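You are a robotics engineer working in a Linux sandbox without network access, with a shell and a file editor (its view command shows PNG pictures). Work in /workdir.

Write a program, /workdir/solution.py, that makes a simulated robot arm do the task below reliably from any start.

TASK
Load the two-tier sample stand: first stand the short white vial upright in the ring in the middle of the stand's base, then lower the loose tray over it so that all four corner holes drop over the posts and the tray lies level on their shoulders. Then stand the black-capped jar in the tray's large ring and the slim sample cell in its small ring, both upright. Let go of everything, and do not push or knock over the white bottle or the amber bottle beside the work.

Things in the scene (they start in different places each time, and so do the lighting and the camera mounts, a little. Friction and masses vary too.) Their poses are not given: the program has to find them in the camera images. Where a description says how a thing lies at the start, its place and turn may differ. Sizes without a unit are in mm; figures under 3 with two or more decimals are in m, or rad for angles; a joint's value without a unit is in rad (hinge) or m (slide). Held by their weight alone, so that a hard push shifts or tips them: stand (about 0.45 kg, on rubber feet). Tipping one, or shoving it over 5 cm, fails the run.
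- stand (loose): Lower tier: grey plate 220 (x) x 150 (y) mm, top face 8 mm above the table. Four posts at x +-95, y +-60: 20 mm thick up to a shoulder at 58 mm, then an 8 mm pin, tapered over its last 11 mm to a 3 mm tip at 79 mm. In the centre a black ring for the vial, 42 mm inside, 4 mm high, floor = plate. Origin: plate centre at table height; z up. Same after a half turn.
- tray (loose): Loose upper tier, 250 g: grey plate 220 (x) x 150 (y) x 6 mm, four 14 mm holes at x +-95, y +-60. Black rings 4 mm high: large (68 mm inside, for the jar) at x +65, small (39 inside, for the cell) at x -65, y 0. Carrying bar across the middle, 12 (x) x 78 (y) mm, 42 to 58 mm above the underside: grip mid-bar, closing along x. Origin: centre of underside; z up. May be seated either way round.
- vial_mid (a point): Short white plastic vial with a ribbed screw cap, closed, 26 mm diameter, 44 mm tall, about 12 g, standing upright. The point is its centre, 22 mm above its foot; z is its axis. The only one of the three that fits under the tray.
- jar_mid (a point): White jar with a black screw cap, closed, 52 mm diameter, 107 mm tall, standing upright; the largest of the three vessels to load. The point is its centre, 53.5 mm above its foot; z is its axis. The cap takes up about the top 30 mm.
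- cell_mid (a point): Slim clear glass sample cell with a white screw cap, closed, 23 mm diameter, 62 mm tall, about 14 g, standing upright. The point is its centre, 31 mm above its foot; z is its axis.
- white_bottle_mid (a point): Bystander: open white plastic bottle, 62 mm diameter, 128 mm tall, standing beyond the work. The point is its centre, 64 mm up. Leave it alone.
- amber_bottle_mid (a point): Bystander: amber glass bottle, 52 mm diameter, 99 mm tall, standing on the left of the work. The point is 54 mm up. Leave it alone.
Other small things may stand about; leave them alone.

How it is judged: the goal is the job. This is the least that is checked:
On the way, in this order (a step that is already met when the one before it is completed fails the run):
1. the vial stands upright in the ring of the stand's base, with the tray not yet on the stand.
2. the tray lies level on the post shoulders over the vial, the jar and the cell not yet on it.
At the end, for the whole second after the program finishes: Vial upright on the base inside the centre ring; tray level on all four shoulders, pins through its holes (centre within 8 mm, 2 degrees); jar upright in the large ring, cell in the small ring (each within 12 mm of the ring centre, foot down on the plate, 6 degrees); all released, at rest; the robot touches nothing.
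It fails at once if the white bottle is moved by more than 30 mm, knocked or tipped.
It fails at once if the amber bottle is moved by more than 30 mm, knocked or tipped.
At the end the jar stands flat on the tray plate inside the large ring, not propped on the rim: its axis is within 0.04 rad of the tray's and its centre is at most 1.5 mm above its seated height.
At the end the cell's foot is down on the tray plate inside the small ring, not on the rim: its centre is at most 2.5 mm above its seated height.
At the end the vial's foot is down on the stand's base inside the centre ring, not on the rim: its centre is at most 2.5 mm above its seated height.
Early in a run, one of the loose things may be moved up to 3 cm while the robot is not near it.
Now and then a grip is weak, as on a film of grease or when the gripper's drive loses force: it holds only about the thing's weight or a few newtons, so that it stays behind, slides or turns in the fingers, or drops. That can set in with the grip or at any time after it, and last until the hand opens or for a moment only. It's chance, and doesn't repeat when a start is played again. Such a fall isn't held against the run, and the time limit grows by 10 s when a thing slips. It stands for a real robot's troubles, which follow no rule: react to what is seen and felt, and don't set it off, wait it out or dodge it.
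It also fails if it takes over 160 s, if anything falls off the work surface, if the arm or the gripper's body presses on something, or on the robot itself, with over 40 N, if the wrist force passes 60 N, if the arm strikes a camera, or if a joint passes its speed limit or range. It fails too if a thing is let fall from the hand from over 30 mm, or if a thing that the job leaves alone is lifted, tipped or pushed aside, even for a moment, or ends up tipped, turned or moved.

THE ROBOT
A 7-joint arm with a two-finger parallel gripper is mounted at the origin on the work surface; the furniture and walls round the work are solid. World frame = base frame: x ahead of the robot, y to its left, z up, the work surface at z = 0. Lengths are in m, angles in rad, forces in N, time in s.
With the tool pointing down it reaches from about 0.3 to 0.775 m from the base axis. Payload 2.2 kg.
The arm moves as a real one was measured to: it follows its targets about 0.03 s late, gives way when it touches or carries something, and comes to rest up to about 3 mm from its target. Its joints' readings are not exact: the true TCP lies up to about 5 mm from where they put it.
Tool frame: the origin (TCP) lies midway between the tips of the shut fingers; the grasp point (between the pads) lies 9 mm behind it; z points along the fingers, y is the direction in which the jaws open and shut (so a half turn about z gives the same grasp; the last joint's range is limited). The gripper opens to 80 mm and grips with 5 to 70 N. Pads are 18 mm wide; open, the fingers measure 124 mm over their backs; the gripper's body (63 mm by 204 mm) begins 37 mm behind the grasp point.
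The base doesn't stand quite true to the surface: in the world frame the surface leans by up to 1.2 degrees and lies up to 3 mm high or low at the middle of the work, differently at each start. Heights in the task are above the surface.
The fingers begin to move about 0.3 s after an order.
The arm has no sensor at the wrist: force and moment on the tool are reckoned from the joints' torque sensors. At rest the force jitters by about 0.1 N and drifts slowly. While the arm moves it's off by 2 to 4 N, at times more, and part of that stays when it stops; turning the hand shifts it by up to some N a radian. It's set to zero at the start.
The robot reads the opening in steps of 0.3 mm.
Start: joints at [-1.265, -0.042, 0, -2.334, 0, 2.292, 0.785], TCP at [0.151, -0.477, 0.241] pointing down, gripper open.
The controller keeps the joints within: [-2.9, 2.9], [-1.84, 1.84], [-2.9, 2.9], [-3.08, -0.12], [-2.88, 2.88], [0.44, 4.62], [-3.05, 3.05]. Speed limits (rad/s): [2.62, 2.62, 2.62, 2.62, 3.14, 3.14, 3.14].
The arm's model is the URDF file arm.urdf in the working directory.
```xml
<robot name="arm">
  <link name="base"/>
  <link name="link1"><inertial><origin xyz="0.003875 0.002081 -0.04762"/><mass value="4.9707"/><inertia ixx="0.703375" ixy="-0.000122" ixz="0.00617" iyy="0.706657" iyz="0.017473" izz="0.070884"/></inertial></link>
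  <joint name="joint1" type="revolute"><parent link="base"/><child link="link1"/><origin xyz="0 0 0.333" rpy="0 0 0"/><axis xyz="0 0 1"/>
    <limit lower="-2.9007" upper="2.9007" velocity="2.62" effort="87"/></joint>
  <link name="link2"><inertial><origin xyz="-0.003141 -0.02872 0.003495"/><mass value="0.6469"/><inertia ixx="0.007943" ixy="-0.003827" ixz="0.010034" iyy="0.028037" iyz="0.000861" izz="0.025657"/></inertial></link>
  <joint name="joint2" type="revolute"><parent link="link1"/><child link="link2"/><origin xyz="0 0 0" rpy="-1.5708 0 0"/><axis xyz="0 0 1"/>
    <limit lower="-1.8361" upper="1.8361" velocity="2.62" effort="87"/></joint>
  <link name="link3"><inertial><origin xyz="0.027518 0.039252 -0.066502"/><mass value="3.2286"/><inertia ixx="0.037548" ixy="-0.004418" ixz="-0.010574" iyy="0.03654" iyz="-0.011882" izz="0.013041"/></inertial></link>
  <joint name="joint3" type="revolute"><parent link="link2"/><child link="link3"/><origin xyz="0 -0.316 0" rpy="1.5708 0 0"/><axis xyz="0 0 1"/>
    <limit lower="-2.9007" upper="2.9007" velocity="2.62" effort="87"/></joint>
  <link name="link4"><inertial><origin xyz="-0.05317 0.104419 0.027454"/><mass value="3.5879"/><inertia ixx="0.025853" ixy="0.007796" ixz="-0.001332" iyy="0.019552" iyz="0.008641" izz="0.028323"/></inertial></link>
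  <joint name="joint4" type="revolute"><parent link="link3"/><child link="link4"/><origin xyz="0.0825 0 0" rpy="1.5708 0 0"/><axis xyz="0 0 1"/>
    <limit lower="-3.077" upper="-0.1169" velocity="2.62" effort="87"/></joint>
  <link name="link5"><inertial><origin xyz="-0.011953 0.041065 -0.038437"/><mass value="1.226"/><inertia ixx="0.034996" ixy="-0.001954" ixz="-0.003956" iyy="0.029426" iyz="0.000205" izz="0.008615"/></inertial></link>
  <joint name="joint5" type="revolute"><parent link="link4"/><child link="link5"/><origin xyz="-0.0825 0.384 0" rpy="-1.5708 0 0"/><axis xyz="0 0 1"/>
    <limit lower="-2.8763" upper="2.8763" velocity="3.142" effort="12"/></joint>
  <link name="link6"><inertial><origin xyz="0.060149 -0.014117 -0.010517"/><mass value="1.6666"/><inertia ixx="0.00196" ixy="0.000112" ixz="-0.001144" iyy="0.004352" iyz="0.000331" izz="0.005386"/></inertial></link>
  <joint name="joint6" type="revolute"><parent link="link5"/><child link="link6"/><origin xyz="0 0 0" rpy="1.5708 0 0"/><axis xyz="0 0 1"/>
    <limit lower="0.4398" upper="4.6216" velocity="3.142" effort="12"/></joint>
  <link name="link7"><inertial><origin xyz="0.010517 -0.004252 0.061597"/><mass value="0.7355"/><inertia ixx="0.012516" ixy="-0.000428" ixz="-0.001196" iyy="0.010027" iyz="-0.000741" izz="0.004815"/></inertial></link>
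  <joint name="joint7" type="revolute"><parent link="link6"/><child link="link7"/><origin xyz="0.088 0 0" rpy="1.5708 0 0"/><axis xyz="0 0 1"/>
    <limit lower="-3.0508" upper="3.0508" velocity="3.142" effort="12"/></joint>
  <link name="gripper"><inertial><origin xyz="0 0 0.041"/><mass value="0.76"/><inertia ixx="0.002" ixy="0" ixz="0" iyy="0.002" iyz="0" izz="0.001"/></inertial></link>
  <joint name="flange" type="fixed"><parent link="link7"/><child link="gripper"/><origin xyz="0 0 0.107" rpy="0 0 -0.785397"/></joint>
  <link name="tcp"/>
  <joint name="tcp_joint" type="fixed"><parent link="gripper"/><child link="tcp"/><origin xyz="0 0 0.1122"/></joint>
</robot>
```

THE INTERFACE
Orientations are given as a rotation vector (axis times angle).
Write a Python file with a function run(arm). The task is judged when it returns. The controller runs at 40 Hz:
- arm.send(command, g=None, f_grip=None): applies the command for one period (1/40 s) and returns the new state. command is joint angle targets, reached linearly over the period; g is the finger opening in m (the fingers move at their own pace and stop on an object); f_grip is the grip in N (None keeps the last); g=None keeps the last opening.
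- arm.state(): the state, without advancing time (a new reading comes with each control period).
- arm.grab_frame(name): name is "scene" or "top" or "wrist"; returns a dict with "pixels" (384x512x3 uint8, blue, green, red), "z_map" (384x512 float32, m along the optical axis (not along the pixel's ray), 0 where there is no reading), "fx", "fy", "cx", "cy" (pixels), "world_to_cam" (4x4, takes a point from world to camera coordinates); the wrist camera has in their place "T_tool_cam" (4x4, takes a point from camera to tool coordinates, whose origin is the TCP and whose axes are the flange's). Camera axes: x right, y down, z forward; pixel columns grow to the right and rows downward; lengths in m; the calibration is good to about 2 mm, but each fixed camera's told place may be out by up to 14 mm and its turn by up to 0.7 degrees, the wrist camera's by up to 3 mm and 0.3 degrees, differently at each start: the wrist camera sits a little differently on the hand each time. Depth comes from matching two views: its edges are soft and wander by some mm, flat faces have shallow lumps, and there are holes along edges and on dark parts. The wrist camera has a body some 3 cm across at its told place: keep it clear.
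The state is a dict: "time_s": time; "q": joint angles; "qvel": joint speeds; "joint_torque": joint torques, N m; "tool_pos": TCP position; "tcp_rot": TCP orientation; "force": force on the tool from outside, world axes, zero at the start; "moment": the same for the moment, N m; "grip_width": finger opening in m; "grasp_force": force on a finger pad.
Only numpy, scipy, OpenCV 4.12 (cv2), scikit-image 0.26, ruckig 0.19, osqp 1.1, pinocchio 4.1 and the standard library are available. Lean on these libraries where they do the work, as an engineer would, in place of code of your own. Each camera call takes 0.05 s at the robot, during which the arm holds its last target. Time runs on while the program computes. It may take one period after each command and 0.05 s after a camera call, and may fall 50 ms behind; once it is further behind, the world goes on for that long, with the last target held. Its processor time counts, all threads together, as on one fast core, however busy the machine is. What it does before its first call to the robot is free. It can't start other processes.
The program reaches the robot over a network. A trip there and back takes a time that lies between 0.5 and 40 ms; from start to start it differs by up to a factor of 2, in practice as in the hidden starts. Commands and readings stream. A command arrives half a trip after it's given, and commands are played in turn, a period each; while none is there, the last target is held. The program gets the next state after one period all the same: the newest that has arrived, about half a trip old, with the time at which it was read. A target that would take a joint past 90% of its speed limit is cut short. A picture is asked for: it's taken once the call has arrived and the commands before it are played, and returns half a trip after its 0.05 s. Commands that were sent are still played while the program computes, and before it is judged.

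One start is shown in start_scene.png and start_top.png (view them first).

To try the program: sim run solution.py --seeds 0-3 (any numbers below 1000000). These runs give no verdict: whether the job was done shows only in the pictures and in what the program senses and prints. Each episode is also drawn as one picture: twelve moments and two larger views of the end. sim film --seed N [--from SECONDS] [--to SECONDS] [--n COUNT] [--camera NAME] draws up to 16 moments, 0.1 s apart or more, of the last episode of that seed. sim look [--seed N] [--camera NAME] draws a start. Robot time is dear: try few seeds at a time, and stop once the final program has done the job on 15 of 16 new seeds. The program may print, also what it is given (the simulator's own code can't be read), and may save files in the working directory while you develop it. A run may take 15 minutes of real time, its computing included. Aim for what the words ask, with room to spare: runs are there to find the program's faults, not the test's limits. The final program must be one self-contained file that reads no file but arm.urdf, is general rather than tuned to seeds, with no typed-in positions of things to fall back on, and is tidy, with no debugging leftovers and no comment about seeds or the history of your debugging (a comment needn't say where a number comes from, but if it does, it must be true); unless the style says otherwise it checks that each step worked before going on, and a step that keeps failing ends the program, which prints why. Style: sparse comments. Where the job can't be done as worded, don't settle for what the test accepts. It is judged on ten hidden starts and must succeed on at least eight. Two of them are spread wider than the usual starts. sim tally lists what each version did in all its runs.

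View /workdir/start_scene.png

View /workdir/start_top.png

```bash
cd /workdir; ls -la; sim --help; nproc; python3 -V; cat arm.urdf | head -5
```

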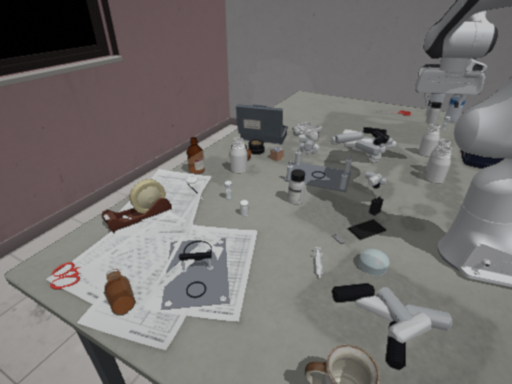

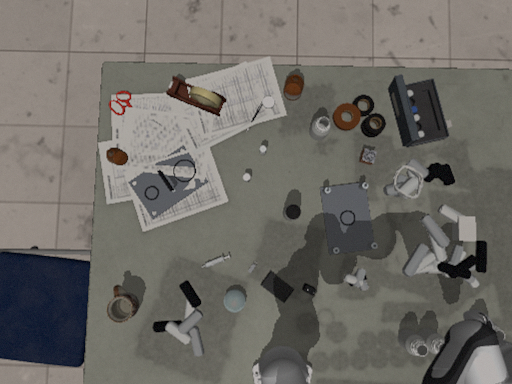

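```text
total 524
drwxr-xr-x  3 agent agent   4096 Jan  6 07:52 .
drwxr-xr-x 23 root  root    4096 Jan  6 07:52 ..
-rw-r--r--  1 agent agent   3568 Jan  1  1970 arm.urdf
drwxr-xr-x  2 agent agent   4096 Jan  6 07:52 pics
-rw-r--r--  1 agent agent 216622 Jan  1  1970 start_scene.png
-rw-r--r--  1 agent agent 302136 Jan  1  1970 start_top.png
usage: sim [-h] {run,look,film,tally} ...

positional arguments:
  {run,look,film,tally}

options:
  -h, --help            show this help message and exit
4
Python 3.13.15
<robot name="arm">
  <link name="base"/>
  <link name="link1"><inertial><origin xyz="0.003875 0.002081 -0.04762"/><mass value="4.9707"/><inertia ixx="0.703375" ixy="-0.000122" ixz="0.00617" iyy="0.706657" iyz="0.017473" izz="0.070884"/></inertial></link>
  <joint name="joint1" type="revolute"><parent link="base"/><child link="link1"/><origin xyz="0 0 0.333" rpy="0 0 0"/><axis xyz="0 0 1"/>
    <limit lower="-2.9007" upper="2.9007" velocity="2.62" effort="87"/></joint>
```

```bash
cd /workdir; for c in run look film tally; do sim $c --help; done; ls pics; python3 -c "import cv2, pinocchio, ruckig, skimage, matplotlib; print('ok')"; pip list 2>/dev/null
```

```text
usage: sim run [-h] [--seeds SEEDS] [--film] program

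positional arguments:
  program

options:
  -h, --help     show this help message and exit
  --seeds SEEDS
  --film
usage: sim look [-h] [--seed SEED] [--camera CAMERA]

options:
  -h, --help       show this help message and exit
  --seed SEED
  --camera CAMERA
usage: sim film [-h] [--seed SEED] [--from START] [--to STOP] [--n N]
                [--camera CAMERA]

options:
  -h, --help       show this help message and exit
  --seed SEED
  --from START
  --to STOP
  --n N
  --camera CAMERA
usage: sim tally [-h] [program]

positional arguments:
  program

options:
  -h, --help  show this help message and exit
Traceback (most recent call last):
  File "<string>", line 1, in <module>
    import cv2, pinocchio, ruckig, skimage, matplotlib; print('ok')
    ^^^^^^^^^^^^^^^^^^^^^^^^^^^^^^^^^^^^^^^^^^^^^^^^^^
ModuleNotFoundError: No module named 'matplotlib'
```

```bash
cd /workdir; for s in 0 1 2 3 4 5; do sim look --seed $s; done; ls -la pics; sim look --seed 0 --camera wrist
```

```text
picture: /workdir/pics/look_1.png
picture: /workdir/pics/look_2.png
picture: /workdir/pics/look_3.png
picture: /workdir/pics/look_4.png
picture: /workdir/pics/look_5.png
picture: /workdir/pics/look_6.png
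total 1288
drwxr-xr-x 2 agent agent   4096 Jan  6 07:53 .
drwxr-xr-x 3 agent agent   4096 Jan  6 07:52 ..
-rw-r--r-- 1 agent agent 211158 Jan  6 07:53 look_1.png
-rw-r--r-- 1 agent agent 213739 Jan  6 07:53 look_2.png
-rw-r--r-- 1 agent agent 215975 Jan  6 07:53 look_3.png
-rw-r--r-- 1 agent agent 216968 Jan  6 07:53 look_4.png
-rw-r--r-- 1 agent agent 218917 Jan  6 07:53 look_5.png
-rw-r--r-- 1 agent agent 221437 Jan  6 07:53 look_6.png
picture: /workdir/pics/look_7.png
```

```bash
cd /workdir; for s in 0 1 2 3 4 5; do sim look --seed $s --camera top; done; python3 -c "
import cv2,numpy as np
a=[cv2.imread(f'pics/look_{i}.png') for i in range(1,7)]
cv2.imwrite('m1.png',np.vstack([np.hstack(a[:3]),np.hstack(a[3:])]))
a=[cv2.imread(f'pics/look_{i}.png') for i in range(8,14)]
cv2.imwrite('m2.png',np.vstack([np.hstack(a[:3]),np.hstack(a[3:])]))
"
```

View /workdir/m1.png

View /workdir/m2.png

View /workdir/pics/look_7.png

```text
picture: /workdir/pics/look_8.png
picture: /workdir/pics/look_9.png
picture: /workdir/pics/look_10.png
picture: /workdir/pics/look_11.png
picture: /workdir/pics/look_12.png
picture: /workdir/pics/look_13.png
```

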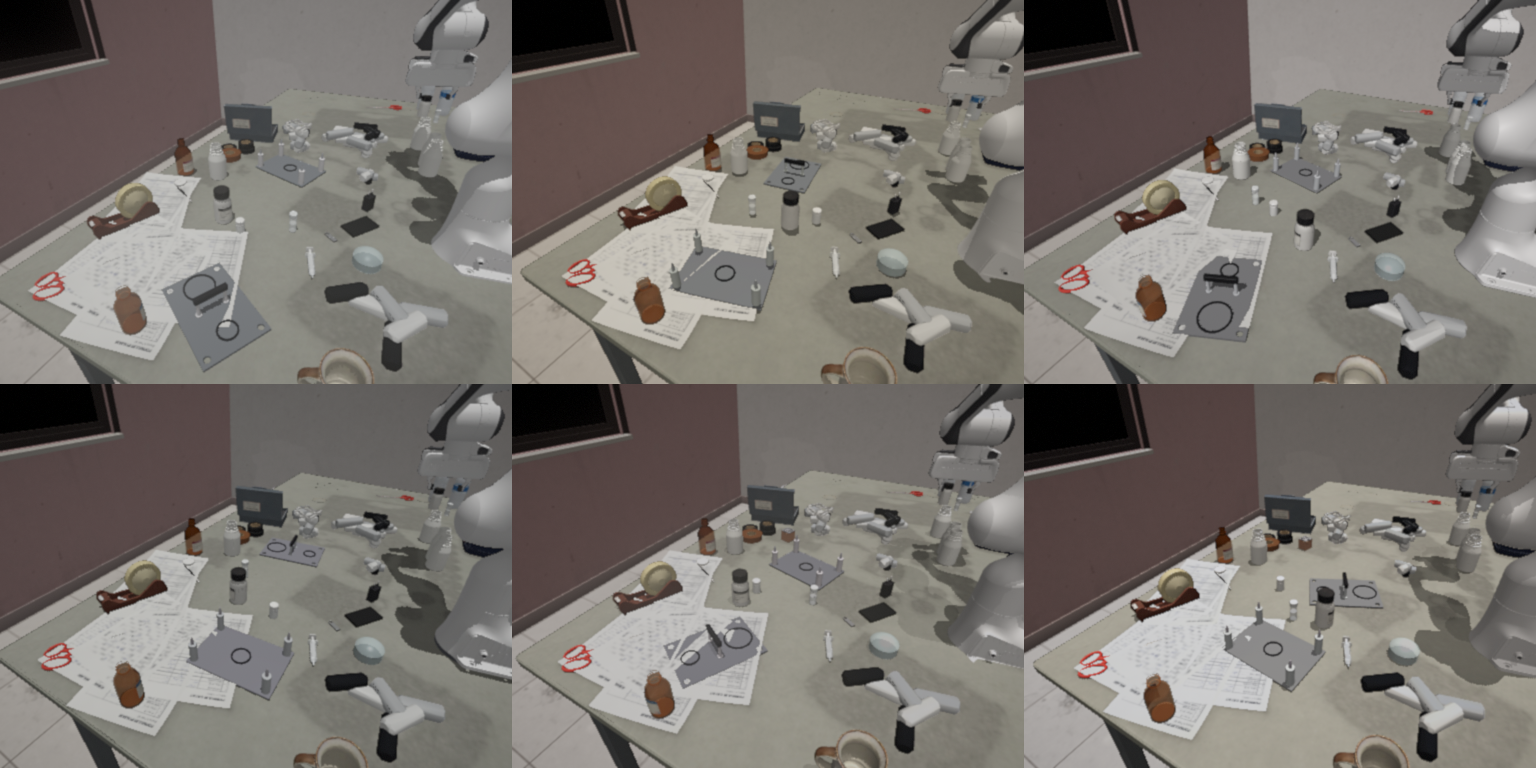

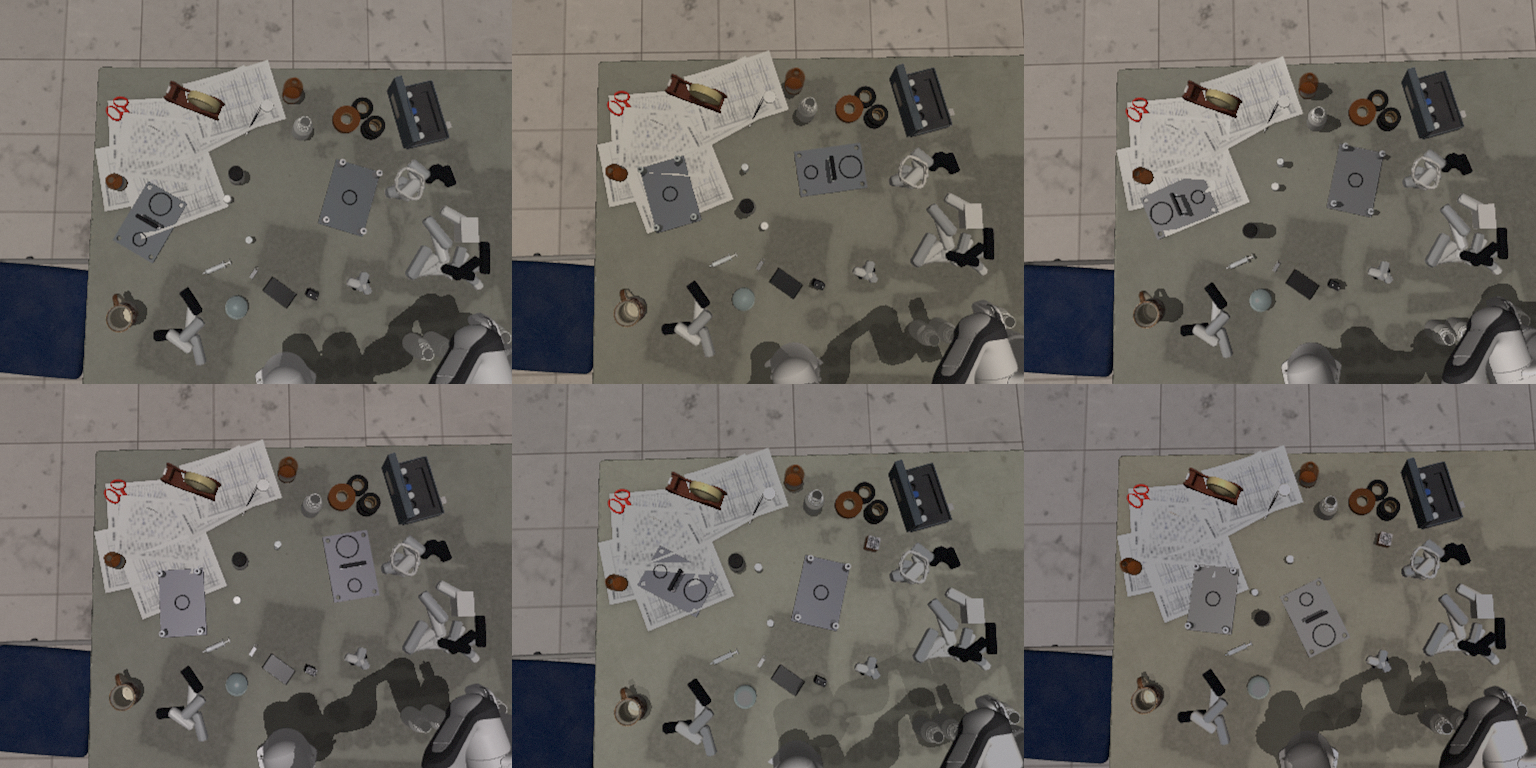

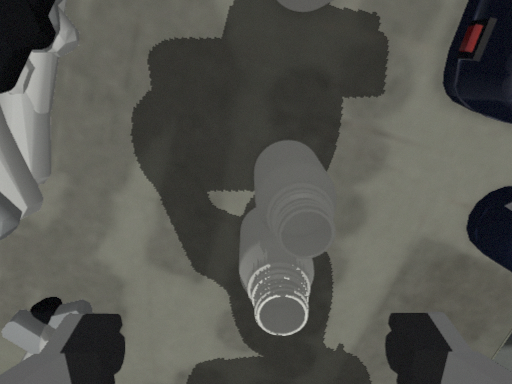

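```bash
cd /workdir; mkdir -p data; cat > probe0.py <<'E'
import numpy as np, pickle, time
def run(arm):
    np.set_printoptions(precision=4, suppress=True)
    s=arm.state(); print(s)
    d={}
    for n in ("scene","top","wrist"):
        f=arm.grab_frame(n); d[n]=f
        print(n,{k:v for k,v in f.items() if k not in("pixels","z_map")})
    print(arm.state()['time_s'])
    pickle.dump(d,open(f'/workdir/data/p0.pkl','wb'))
E
sim run probe0.py --seeds 0
```

```text
seed 0: ran (1.47 s)
  peaks (forces smoothed over 0.04 s; joint_speed as a share of its limit): {'wrist_N': 0.06, 'joint_speed': 0.0}
  printed:
    {'time_s': 0.0, 'q': array([-1.2651, -0.0419,  0.0001, -2.336 ,  0.    ,  2.2921,  0.7854]), 'qvel': array([-0.0007,  0.0002, -0.0003,  0.0004,  0.0004,  0.0007,  0.    ]), 'joint_torque': array([ -0.0817, -27.074 ,  -0.1115,  21.7249,   0.473 ,   2.6048,
             0.0913]), 'tool_pos': array([ 0.1503, -0.4761,  0.2405]), 'tcp_rot': array([-2.5329,  1.8566,  0.0024]), 'force': array([0., 0., 0.]), 'moment': array([-0.0032, -0.0021, -0.0049]), 'grasp_force': 0.0, 'grip_width': 0.08062}
    scene {'fx': 315.9181258078325, 'fy': 315.9181258078325, 'cx': 252.63665628093747, 'cy': 191.394399583733, 'world_to_cam': array([[-0.8891, -0.4571, -0.0249,  0.5265],
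           [-0.2375,  0.507 , -0.8286,  0.1515],
           [ 0.3914, -0.7307, -0.5593,  0.816 ],
           [ 0.    ,  0.    ,  0.    ,  1.    ]])}
    top {'fx': 422.0924240151098, 'fy': 422.0924240151098, 'cx': 252.82884245634526, 'cy': 184.98941332705132, 'world_to_cam': array([[-0.003 , -0.9999, -0.0099,  0.1069],
           [-0.9938,  0.0041, -0.1108,  0.5989],
           [ 0.1108,  0.0095, -0.9938,  1.3214],
           [ 0.    ,  0.    ,  0.    ,  1.    ]])}
    wrist {'fx': 376.8534614316309, 'fy': 376.8534614316309, 'cx': 249.83825395001713, 'cy': 190.25712773149837, 'T_tool_cam': array([[-0.0003, -0.9321, -0.3622,  0.079 ],
           [ 1.    , -0.0001, -0.0006, -0.0003],
           [ 0.0005, -0.3622,  0.9321, -0.0924],
           [ 0.    ,  0.    ,  0.    ,  1.    ]])}
    0.175
1 run
```

```bash
cd /workdir; cat > viz.py <<'E'
import numpy as np, cv2, pickle
from scipy.spatial.transform import Rotation as Rot
def cloud(f,T=None):
    z=f['z_map']; v,u=np.mgrid[:384,:512]
    P=np.stack([(u-f['cx'])/f['fx']*z,(v-f['cy'])/f['fy']*z,z],-1)
    if T is None: T=np.linalg.inv(f['world_to_cam']) if 'world_to_cam' in f else f['T']
    W=P@T[:3,:3].T+T[:3,3]; W[z<=0]=np.nan
    return W
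def hcol(h,lo=-0.02,hi=0.12):
    a=np.nan_to_num((h-lo)/(hi-lo)); c=cv2.applyColorMap((np.clip(a,0,1)*255).astype(np.uint8),cv2.COLORMAP_TURBO); c[np.isnan(h)]=0; return c
E
python3 -c "
from viz import *
d=pickle.load(open('data/p0.pkl','rb'))
r=[]
for n in ('top','scene'):
    W=cloud(d[n]); r.append(np.hstack([d[n]['pixels'],hcol(W[...,2])]))
    print(np.linalg.inv(d[n]['world_to_cam'])[:3,3])
cv2.imwrite('m1.png',cv2.resize(np.vstack(r),None,fx=1.7,fy=1.7,interpolation=cv2.INTER_NEAREST))
W=cloud(d['top'])
for p in [(350,197),(150,220),(236,173),(228,199),(250,240),(303,127),(115,182),(293,90),(410,180),(360,283),(218,267),(280,292),(236,307),(345,118),(200,100)]: print(p,W[p[1],p[0]])
"
```

View /workdir/m1.png

```text
[0.44911663 0.09197038 1.38059265]
[0.18468395 0.76012454 0.59503565]
(350, 197) [ 0.56080201 -0.20910992  0.01701   ]
(150, 220) [0.48847387 0.43439966 0.02846751]
(236, 173) [0.62783904 0.15516241 0.10890547]
(228, 199) [0.55355558 0.18356086 0.04595387]
(250, 240) [0.42445089 0.11400635 0.04972955]
(303, 127) [ 0.76893948 -0.0504167   0.11197628]
(115, 182) [0.60407443 0.52998462 0.09007935]
(293, 90) [ 0.88798317 -0.02180116  0.1070165 ]
(410, 180) [ 0.60762691 -0.3817615   0.08033026]
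(360, 283) [ 0.29259497 -0.22371653  0.05548512]
(218, 267) [0.33950405 0.21593017 0.02491973]
(280, 292) [0.26014112 0.01994074 0.01343106]
(236, 307) [0.22002233 0.15759297 0.04838932]
(345, 118) [ 0.82342062 -0.20082482  0.01357516]
(200, 100) [0.85730548 0.26738431 0.10839937]
```

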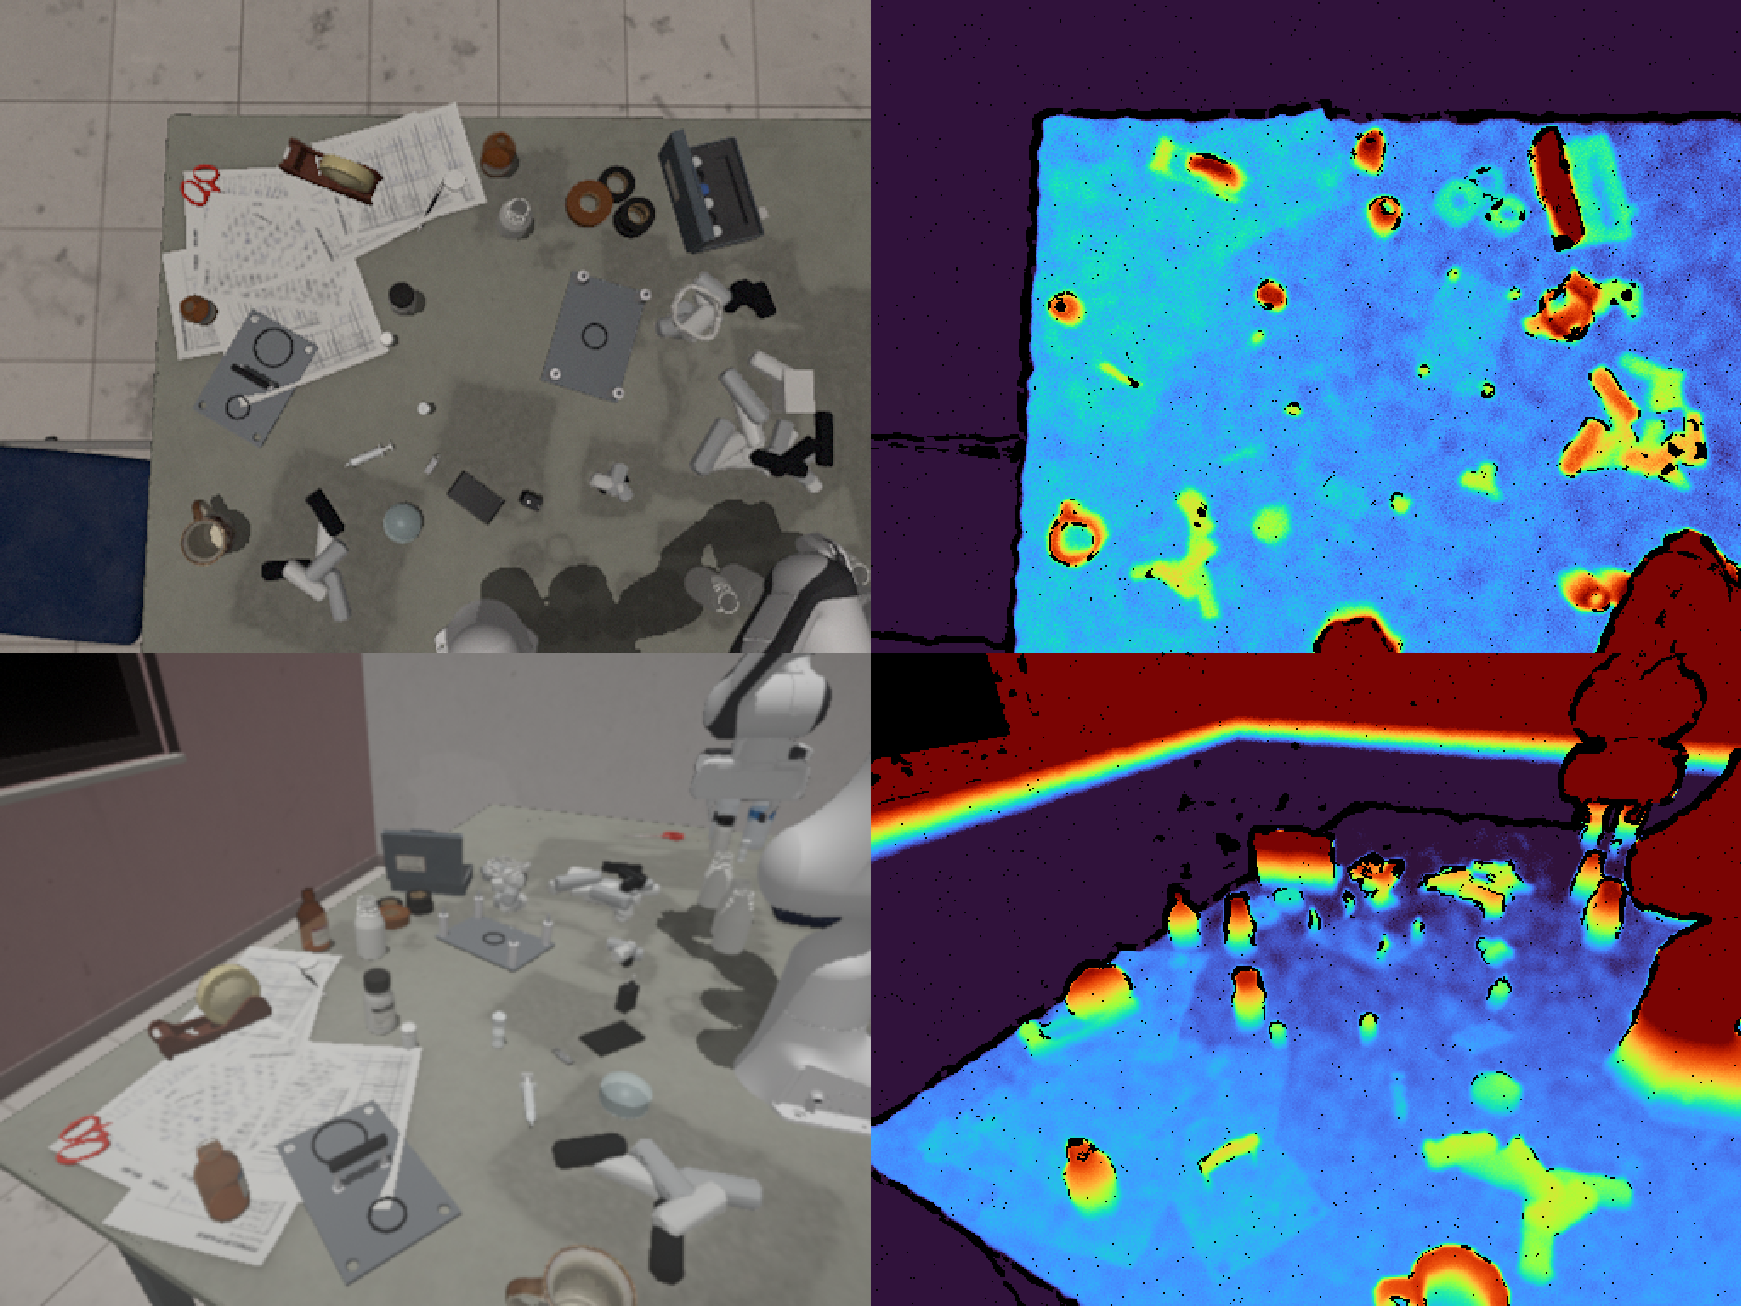

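```bash
cd /workdir; cat > probe1.py <<'E'
import numpy as np, pickle, time, pinocchio as pin
from scipy.spatial.transform import Rotation as Rot
M=pin.buildModelFromUrdf('arm.urdf'); D=M.createData(); F=M.getFrameId('tcp')
def fk(q):
    pin.framesForwardKinematics(M,D,np.array(q)); return D.oMf[F].homogeneous.copy()
def ik(T,q):
    q=q.copy()
    for i in range(100):
        C=fk(q); e=np.r_[T[:3,3]-C[:3,3],pin.log3(T[:3,:3]@C[:3,:3].T)]
        J=pin.computeFrameJacobian(M,D,q,F,pin.LOCAL_WORLD_ALIGNED)
        Jp=J.T@np.linalg.inv(J@J.T+1e-4*np.eye(6)); n=np.zeros(7); n[2]=-q[2]*.3
        d=Jp@e+(np.eye(7)-Jp@J)@n; q+=d*min(1,.3/abs(d).max())
    return q
def pose(x,y,z,yaw):
    T=np.eye(4); T[:3,:3]=Rot.from_euler('xz',[np.pi,yaw]).as_matrix(); T[:3,3]=x,y,z; return T
def run(arm):
    np.set_printoptions(precision=4, suppress=True)
    d={'w':[],'log':[]}
    for n in ("scene","top"): d[n]=arm.grab_frame(n)
    q=arm.state()['q'].copy()
    def go(T,dur):
        nonlocal q
        q1=ik(T,q); n=int(dur*40)
        for i in range(1,n+17):
            s=min(i/n,1); s=s**3*(10-15*s+6*s*s); c=q+(q1-q)*s
            st=arm.send(c); d['log'].append((c,st))
        q=q1
        f=arm.grab_frame('wrist'); st=arm.state(); f['T']=fk(st['q'])@f['T_tool_cam']; f['q']=st['q']; d['w'].append(f)
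        print(st['time_s'],(st['tool_pos']-T[:3,3])*1e3,(fk(st['q'])[:3,3]-st['tool_pos'])*1e3,st['force'])
    go(pose(.58,-.18,.40,0),1.8)
    go(pose(.58,.10,.40,0),1.0)
    go(pose(.56,.38,.40,0),1.0)
    go(pose(.52,.36,.22,0),1.0)
    go(pose(.52,.10,.22,0),1.0)
    go(pose(.56,-.16,.22,0),1.0)
    n=f'/workdir/data/p1_{int(time.time()*1000)%10**8}.pkl'; print(n)
    pickle.dump(d,open(n,'wb'))
E
sim run probe1.py --seeds 0-3
```

```text
seed 0: ran (10.99 s)
  peaks (forces smoothed over 0.04 s; joint_speed as a share of its limit): {'wrist_N': 3.38, 'joint_speed': 0.39}
  printed:
    2.375 [-0.4236 -0.1216 -1.0493] [0.0007 0.0022 0.    ] [-8.2572 -2.6045 -2.0138]
    3.8417 [ 0.1738 -0.4229 -0.7698] [-0.0004  0.0025  0.    ] [-10.2812  -3.0366  -0.8859]
    5.3083 [ 0.4508 -0.139  -1.1649] [-0.0006  0.0008 -0.    ] [-9.5953 -4.1077 -1.1695]
    6.775 [ 0.4998 -0.6287 -0.8306] [-0.0011  0.0016  0.    ] [-8.5177 -3.6047 -0.4741]
    8.2333 [-0.7354 -0.1981 -0.7337] [-0.0006  0.0032  0.    ] [-7.9256 -3.4765 -0.2572]
    9.6917 [-0.1853 -0.0259 -0.9183] [ 0.0007  0.0025 -0.    ] [-8.0137 -4.0545 -0.732 ]
    /workdir/data/p1_22138712.pkl
seed 1: ran (10.97 s)
  peaks (forces smoothed over 0.04 s; joint_speed as a share of its limit): {'wrist_N': 3.41, 'joint_speed': 0.39}
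  printed:
    2.375 [-0.4226 -0.1182 -1.0472] [0.0007 0.0022 0.    ] [1.3509 6.8706 0.1041]
    3.8333 [ 0.1729 -0.4237 -0.7719] [-0.0004  0.0025  0.    ] [ 2.6643  7.9553 -0.9057]
    5.2917 [ 0.4499 -0.1365 -1.1637] [-0.0006  0.0008 -0.    ] [2.4861 6.9466 0.9994]
    6.75 [ 0.4983 -0.6287 -0.8345] [-0.0011  0.0016  0.    ] [ 1.712   7.1094 -0.1398]
    8.2083 [-0.7364 -0.198  -0.7343] [-0.0006  0.0032  0.    ] [3.2206 6.2656 0.6775]
    9.6667 [-0.1838 -0.0248 -0.9149] [ 0.0007  0.0025 -0.    ] [2.2608 7.1618 0.4062]
    /workdir/data/p1_22139825.pkl
seed 2: ran (11.01 s)
  peaks (forces smoothed over 0.04 s; joint_speed as a share of its limit): {'wrist_N': 3.38, 'joint_speed': 0.39}
  printed:
    2.3917 [-0.4228 -0.1195 -1.0444] [0.0007 0.0022 0.    ] [ 0.1486  1.3376 -0.7377]
    3.85 [ 0.1709 -0.4224 -0.7735] [-0.0004  0.0025  0.    ] [0.3896 0.5906 1.2072]
    5.3167 [ 0.4521 -0.1381 -1.1649] [-0.0006  0.0008 -0.    ] [ 0.2337  1.282  -0.0782]
    6.7833 [ 0.4999 -0.6309 -0.8335] [-0.0011  0.0016  0.    ] [-0.3172  0.666  -0.7328]
    8.2417 [-0.7364 -0.1972 -0.7345] [-0.0006  0.0032  0.    ] [-0.0686  0.9731 -0.5053]
    9.7083 [-0.1857 -0.0293 -0.916 ] [ 0.0007  0.0025 -0.    ] [-1.1916  0.7507  0.775 ]
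    /workdir/data/p1_22139931.pkl
seed 3: ran (11.0 s)
  peaks (forces smoothed over 0.04 s; joint_speed as a share of its limit): {'wrist_N': 3.4, 'joint_speed': 0.39}
  printed:
    2.3833 [-0.4235 -0.1202 -1.0467] [0.0007 0.0022 0.    ] [-1.4132 -1.5583 -2.6529]
    3.85 [ 0.1724 -0.4229 -0.7744] [-0.0004  0.0025  0.    ] [-2.8277 -0.7682 -1.9146]
    5.3167 [ 0.4533 -0.1402 -1.1636] [-0.0006  0.0008 -0.    ] [-1.921  -0.256  -2.6573]
    6.7833 [ 0.4983 -0.6283 -0.8298] [-0.0011  0.0016  0.    ] [-1.9383 -0.1238 -0.096 ]
    8.2417 [-0.7357 -0.1973 -0.732 ] [-0.0006  0.0032  0.    ] [-1.6554 -0.7541 -1.9427]
    9.7 [-0.1847 -0.0257 -0.9173] [ 0.0007  0.0025 -0.    ] [-3.0839 -0.41   -1.5036]
    /workdir/data/p1_22139316.pkl
seed 0 drawn, picture: /workdir/pics/film_5_0.png
seed 1 drawn, picture: /workdir/pics/film_5_1.png
seed 2 drawn, picture: /workdir/pics/film_5_2.png
seed 3 drawn, picture: /workdir/pics/film_5_3.png
4 run
```

```bash
cd /workdir; mv data/p1_22138712.pkl data/s0.pkl; mv data/p1_22139825.pkl data/s1.pkl; mv data/p1_22139931.pkl data/s2.pkl; mv data/p1_22139316.pkl data/s3.pkl; python3 -c "
from viz import *
for s,o in ((0,'m1'),(1,'m2')):
  d=pickle.load(open(f'data/s{s}.pkl','rb'))
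  r=[]
  for k in (0,3):
    r.append(np.hstack([f['pixels'] for f in d['w'][k:k+3]]))
    r.append(np.hstack([hcol(cloud(f)[...,2]) for f in d['w'][k:k+3]]))
  cv2.imwrite(o+'.png',np.vstack(r))
"
```

View /workdir/m1.png

View /workdir/m2.png

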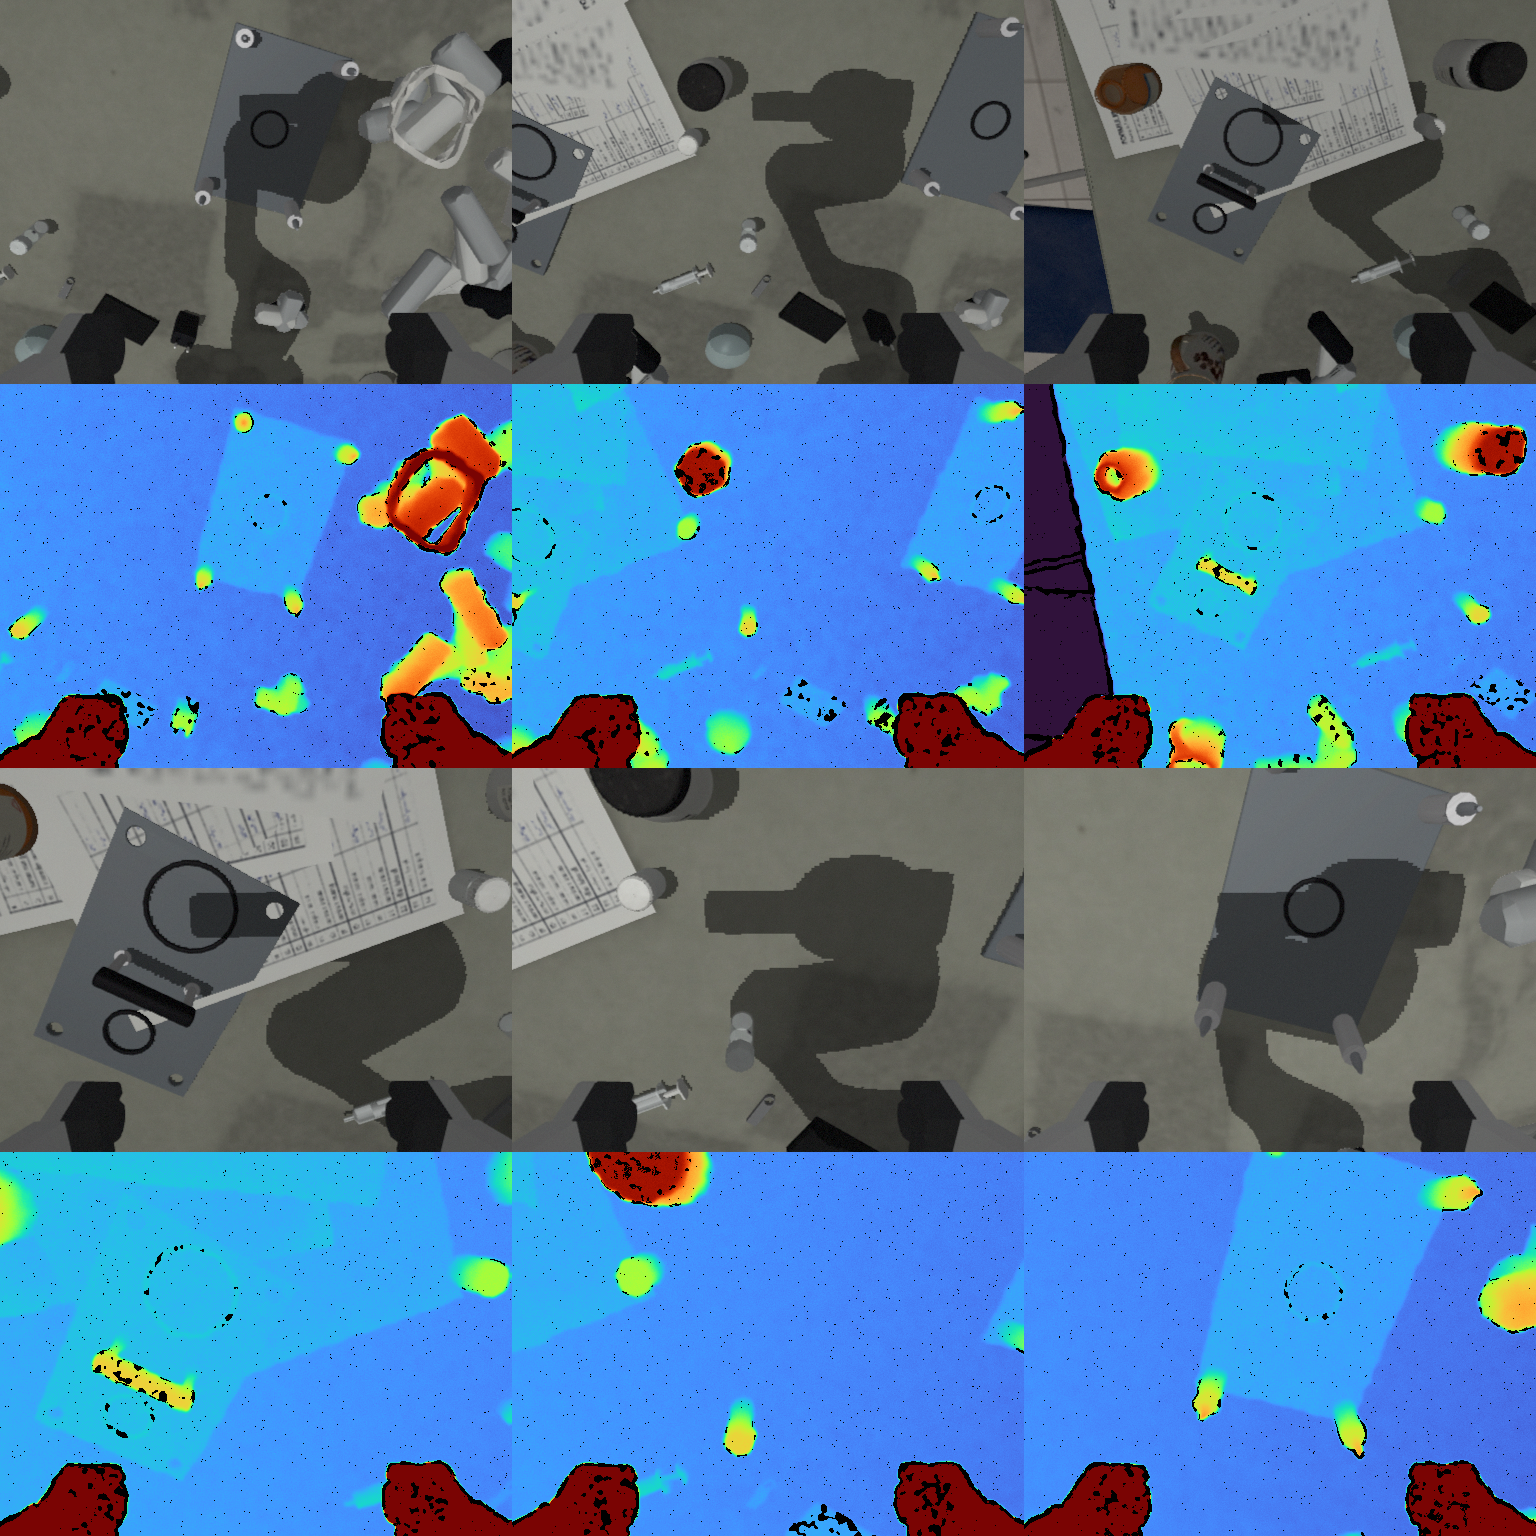

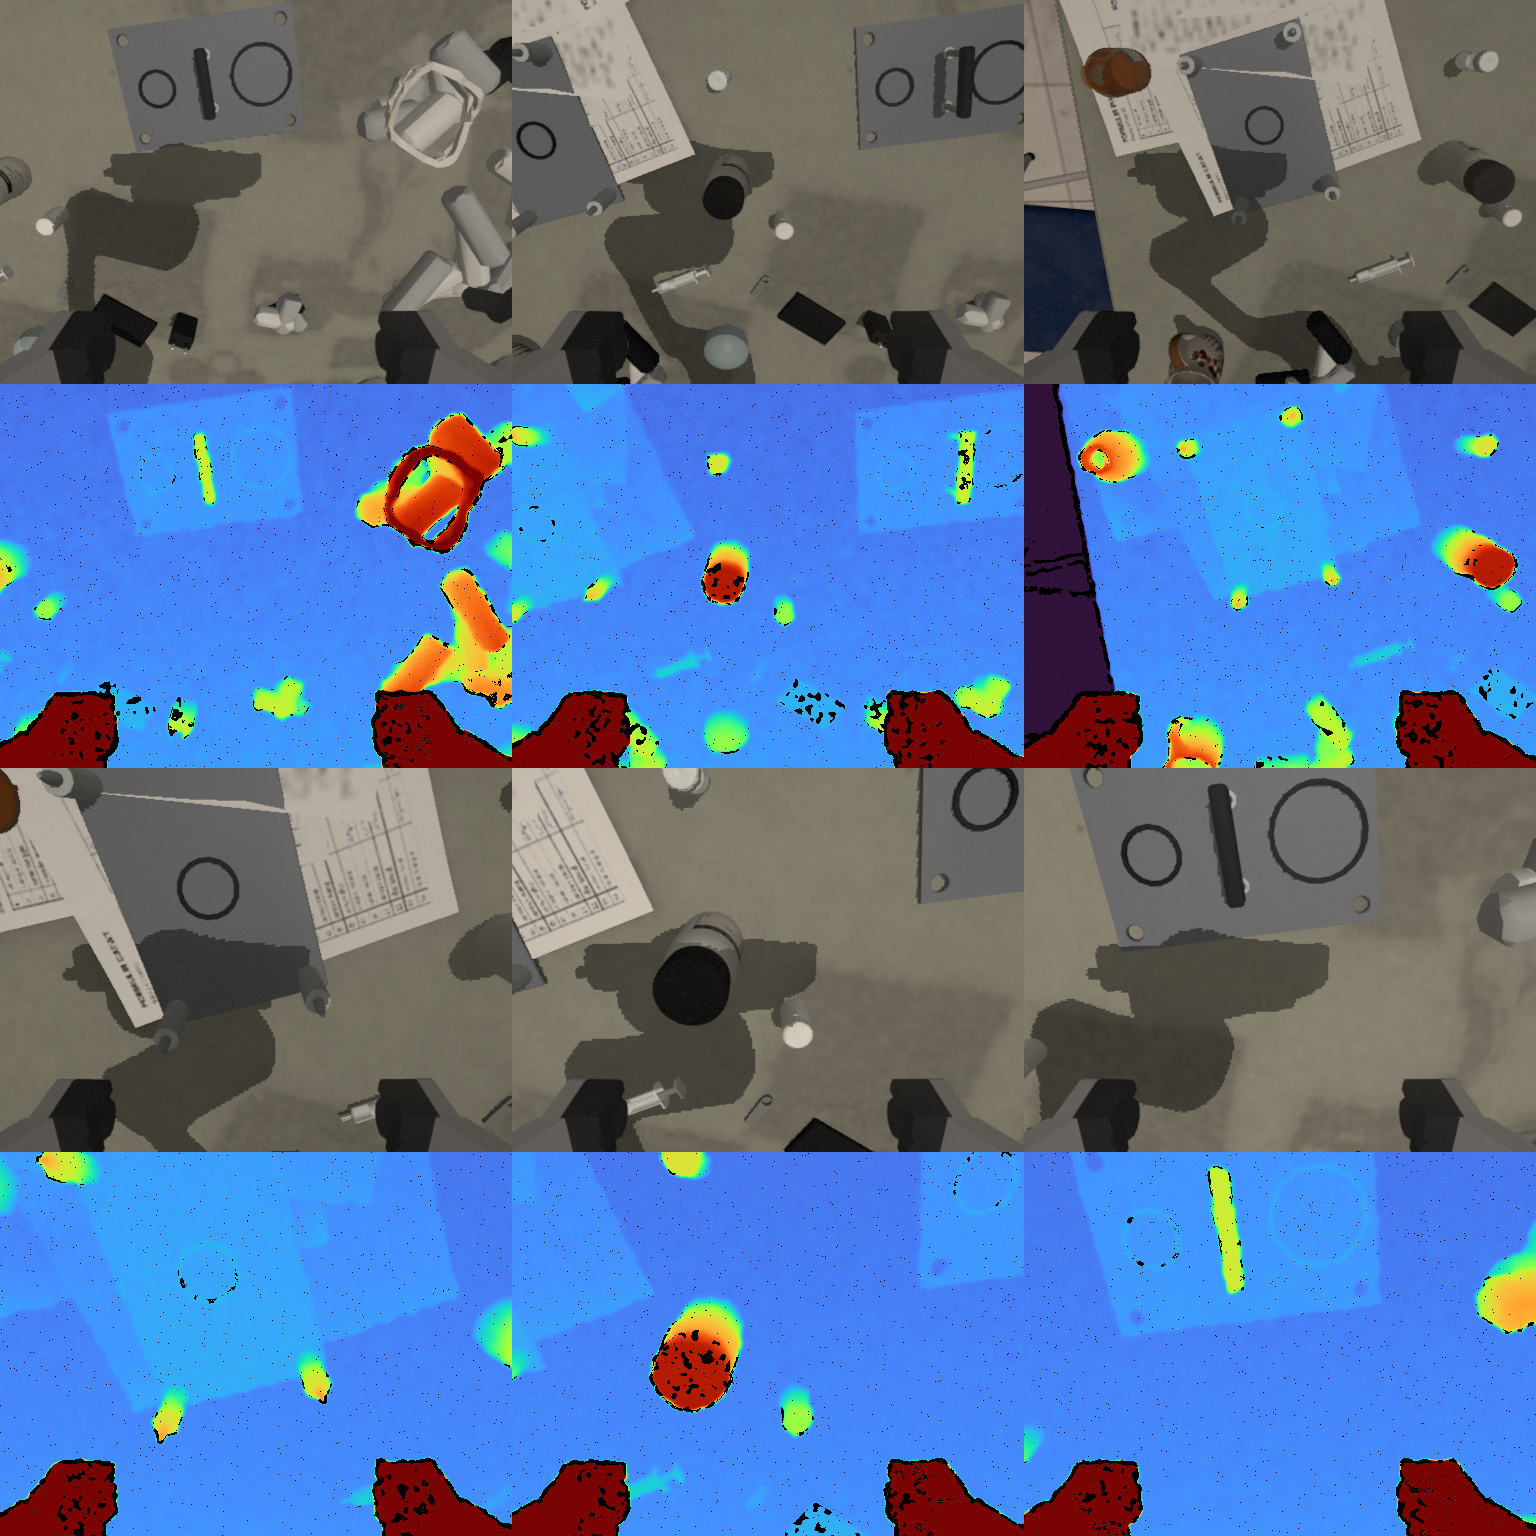

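```bash
cd /workdir; cat > an1.py <<'E'
from viz import *
np.set_printoptions(precision=3,suppress=True)
def plane(P):
    P=P[np.isfinite(P[:,0])]; P=P[abs(P[:,2])<.03]
    rng=np.random.default_rng(0); A=np.c_[P[:,:2]-[.5,.1],np.ones(len(P))]; best=(0,)
    for i in range(200):
        k=rng.choice(len(P),3); 
        try: c=np.linalg.solve(A[k],P[k,2])
        except: continue
        r=P[:,2]-A@c; n=(abs(r)<.001).sum()-3*(r<-.003).sum()
        if n>best[0]: best=(n,c)
    c=best[1]
    for i in range(5):
        r=P[:,2]-A@c; m=abs(r)<.002; c=np.linalg.lstsq(A[m],P[m,2],rcond=None)[0]
    return np.r_[np.degrees(c[:2]),c[2]*1e3,r[m].std()*1e3,m.mean()]
for s in range(4):
    d=pickle.load(open(f'data/s{s}.pkl','rb')); print(s, d['w'][0]['T_tool_cam'][:3,3], d['w'][0]['fx'],d['w'][0]['cx'],d['w'][0]['cy'])
    for f in d['w']+[d['top']]: print(plane(cloud(f)[::3,::3].reshape(-1,3)))
d=pickle.load(open(f'data/s0.pkl','rb'))
import probe1
for c,st in d['log'][88:144:3]: print(round(st['time_s'],3),(st['q']-c)*1e3,(st['tool_pos']-probe1.fk(c)[:3,3])*1e3,st['force'])
r=[]
for s in range(4):
    d=pickle.load(open(f'data/s{s}.pkl','rb')); r.append(cv2.convertScaleAbs(d['w'][4]['pixels'],alpha=1.6))
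cv2.imwrite('m1.png',cv2.resize(np.vstack([np.hstack(r[:2]),np.hstack(r[2:])]),None,fx=1.8,fy=1.8,interpolation=cv2.INTER_CUBIC))
E
python3 an1.py
```

View /workdir/m1.png

```text
0 [ 0.079 -0.    -0.092] 376.8534614316309 249.83825395001713 190.25712773149837
[0.052 0.866 6.129 0.895 0.79 ]
[0.063 0.889 4.903 0.897 0.66 ]
[0.076 0.94  3.956 0.903 0.538]
[0.11  0.967 3.969 0.725 0.422]
[0.05  0.905 4.854 0.727 0.85 ]
[0.062 0.87  6.104 0.737 0.716]
Traceback (most recent call last):
  File "/workdir/an1.py", line 18, in <module>
    for f in d['w']+[d['top']]: print(plane(cloud(f)[::3,::3].reshape(-1,3)))
                                      ~~~~~^^^^^^^^^^^^^^^^^^^^^^^^^^^^^^^^^
  File "/workdir/an1.py", line 12, in plane
    c=best[1]
      ~~~~^^^
IndexError: tuple index out of range
```

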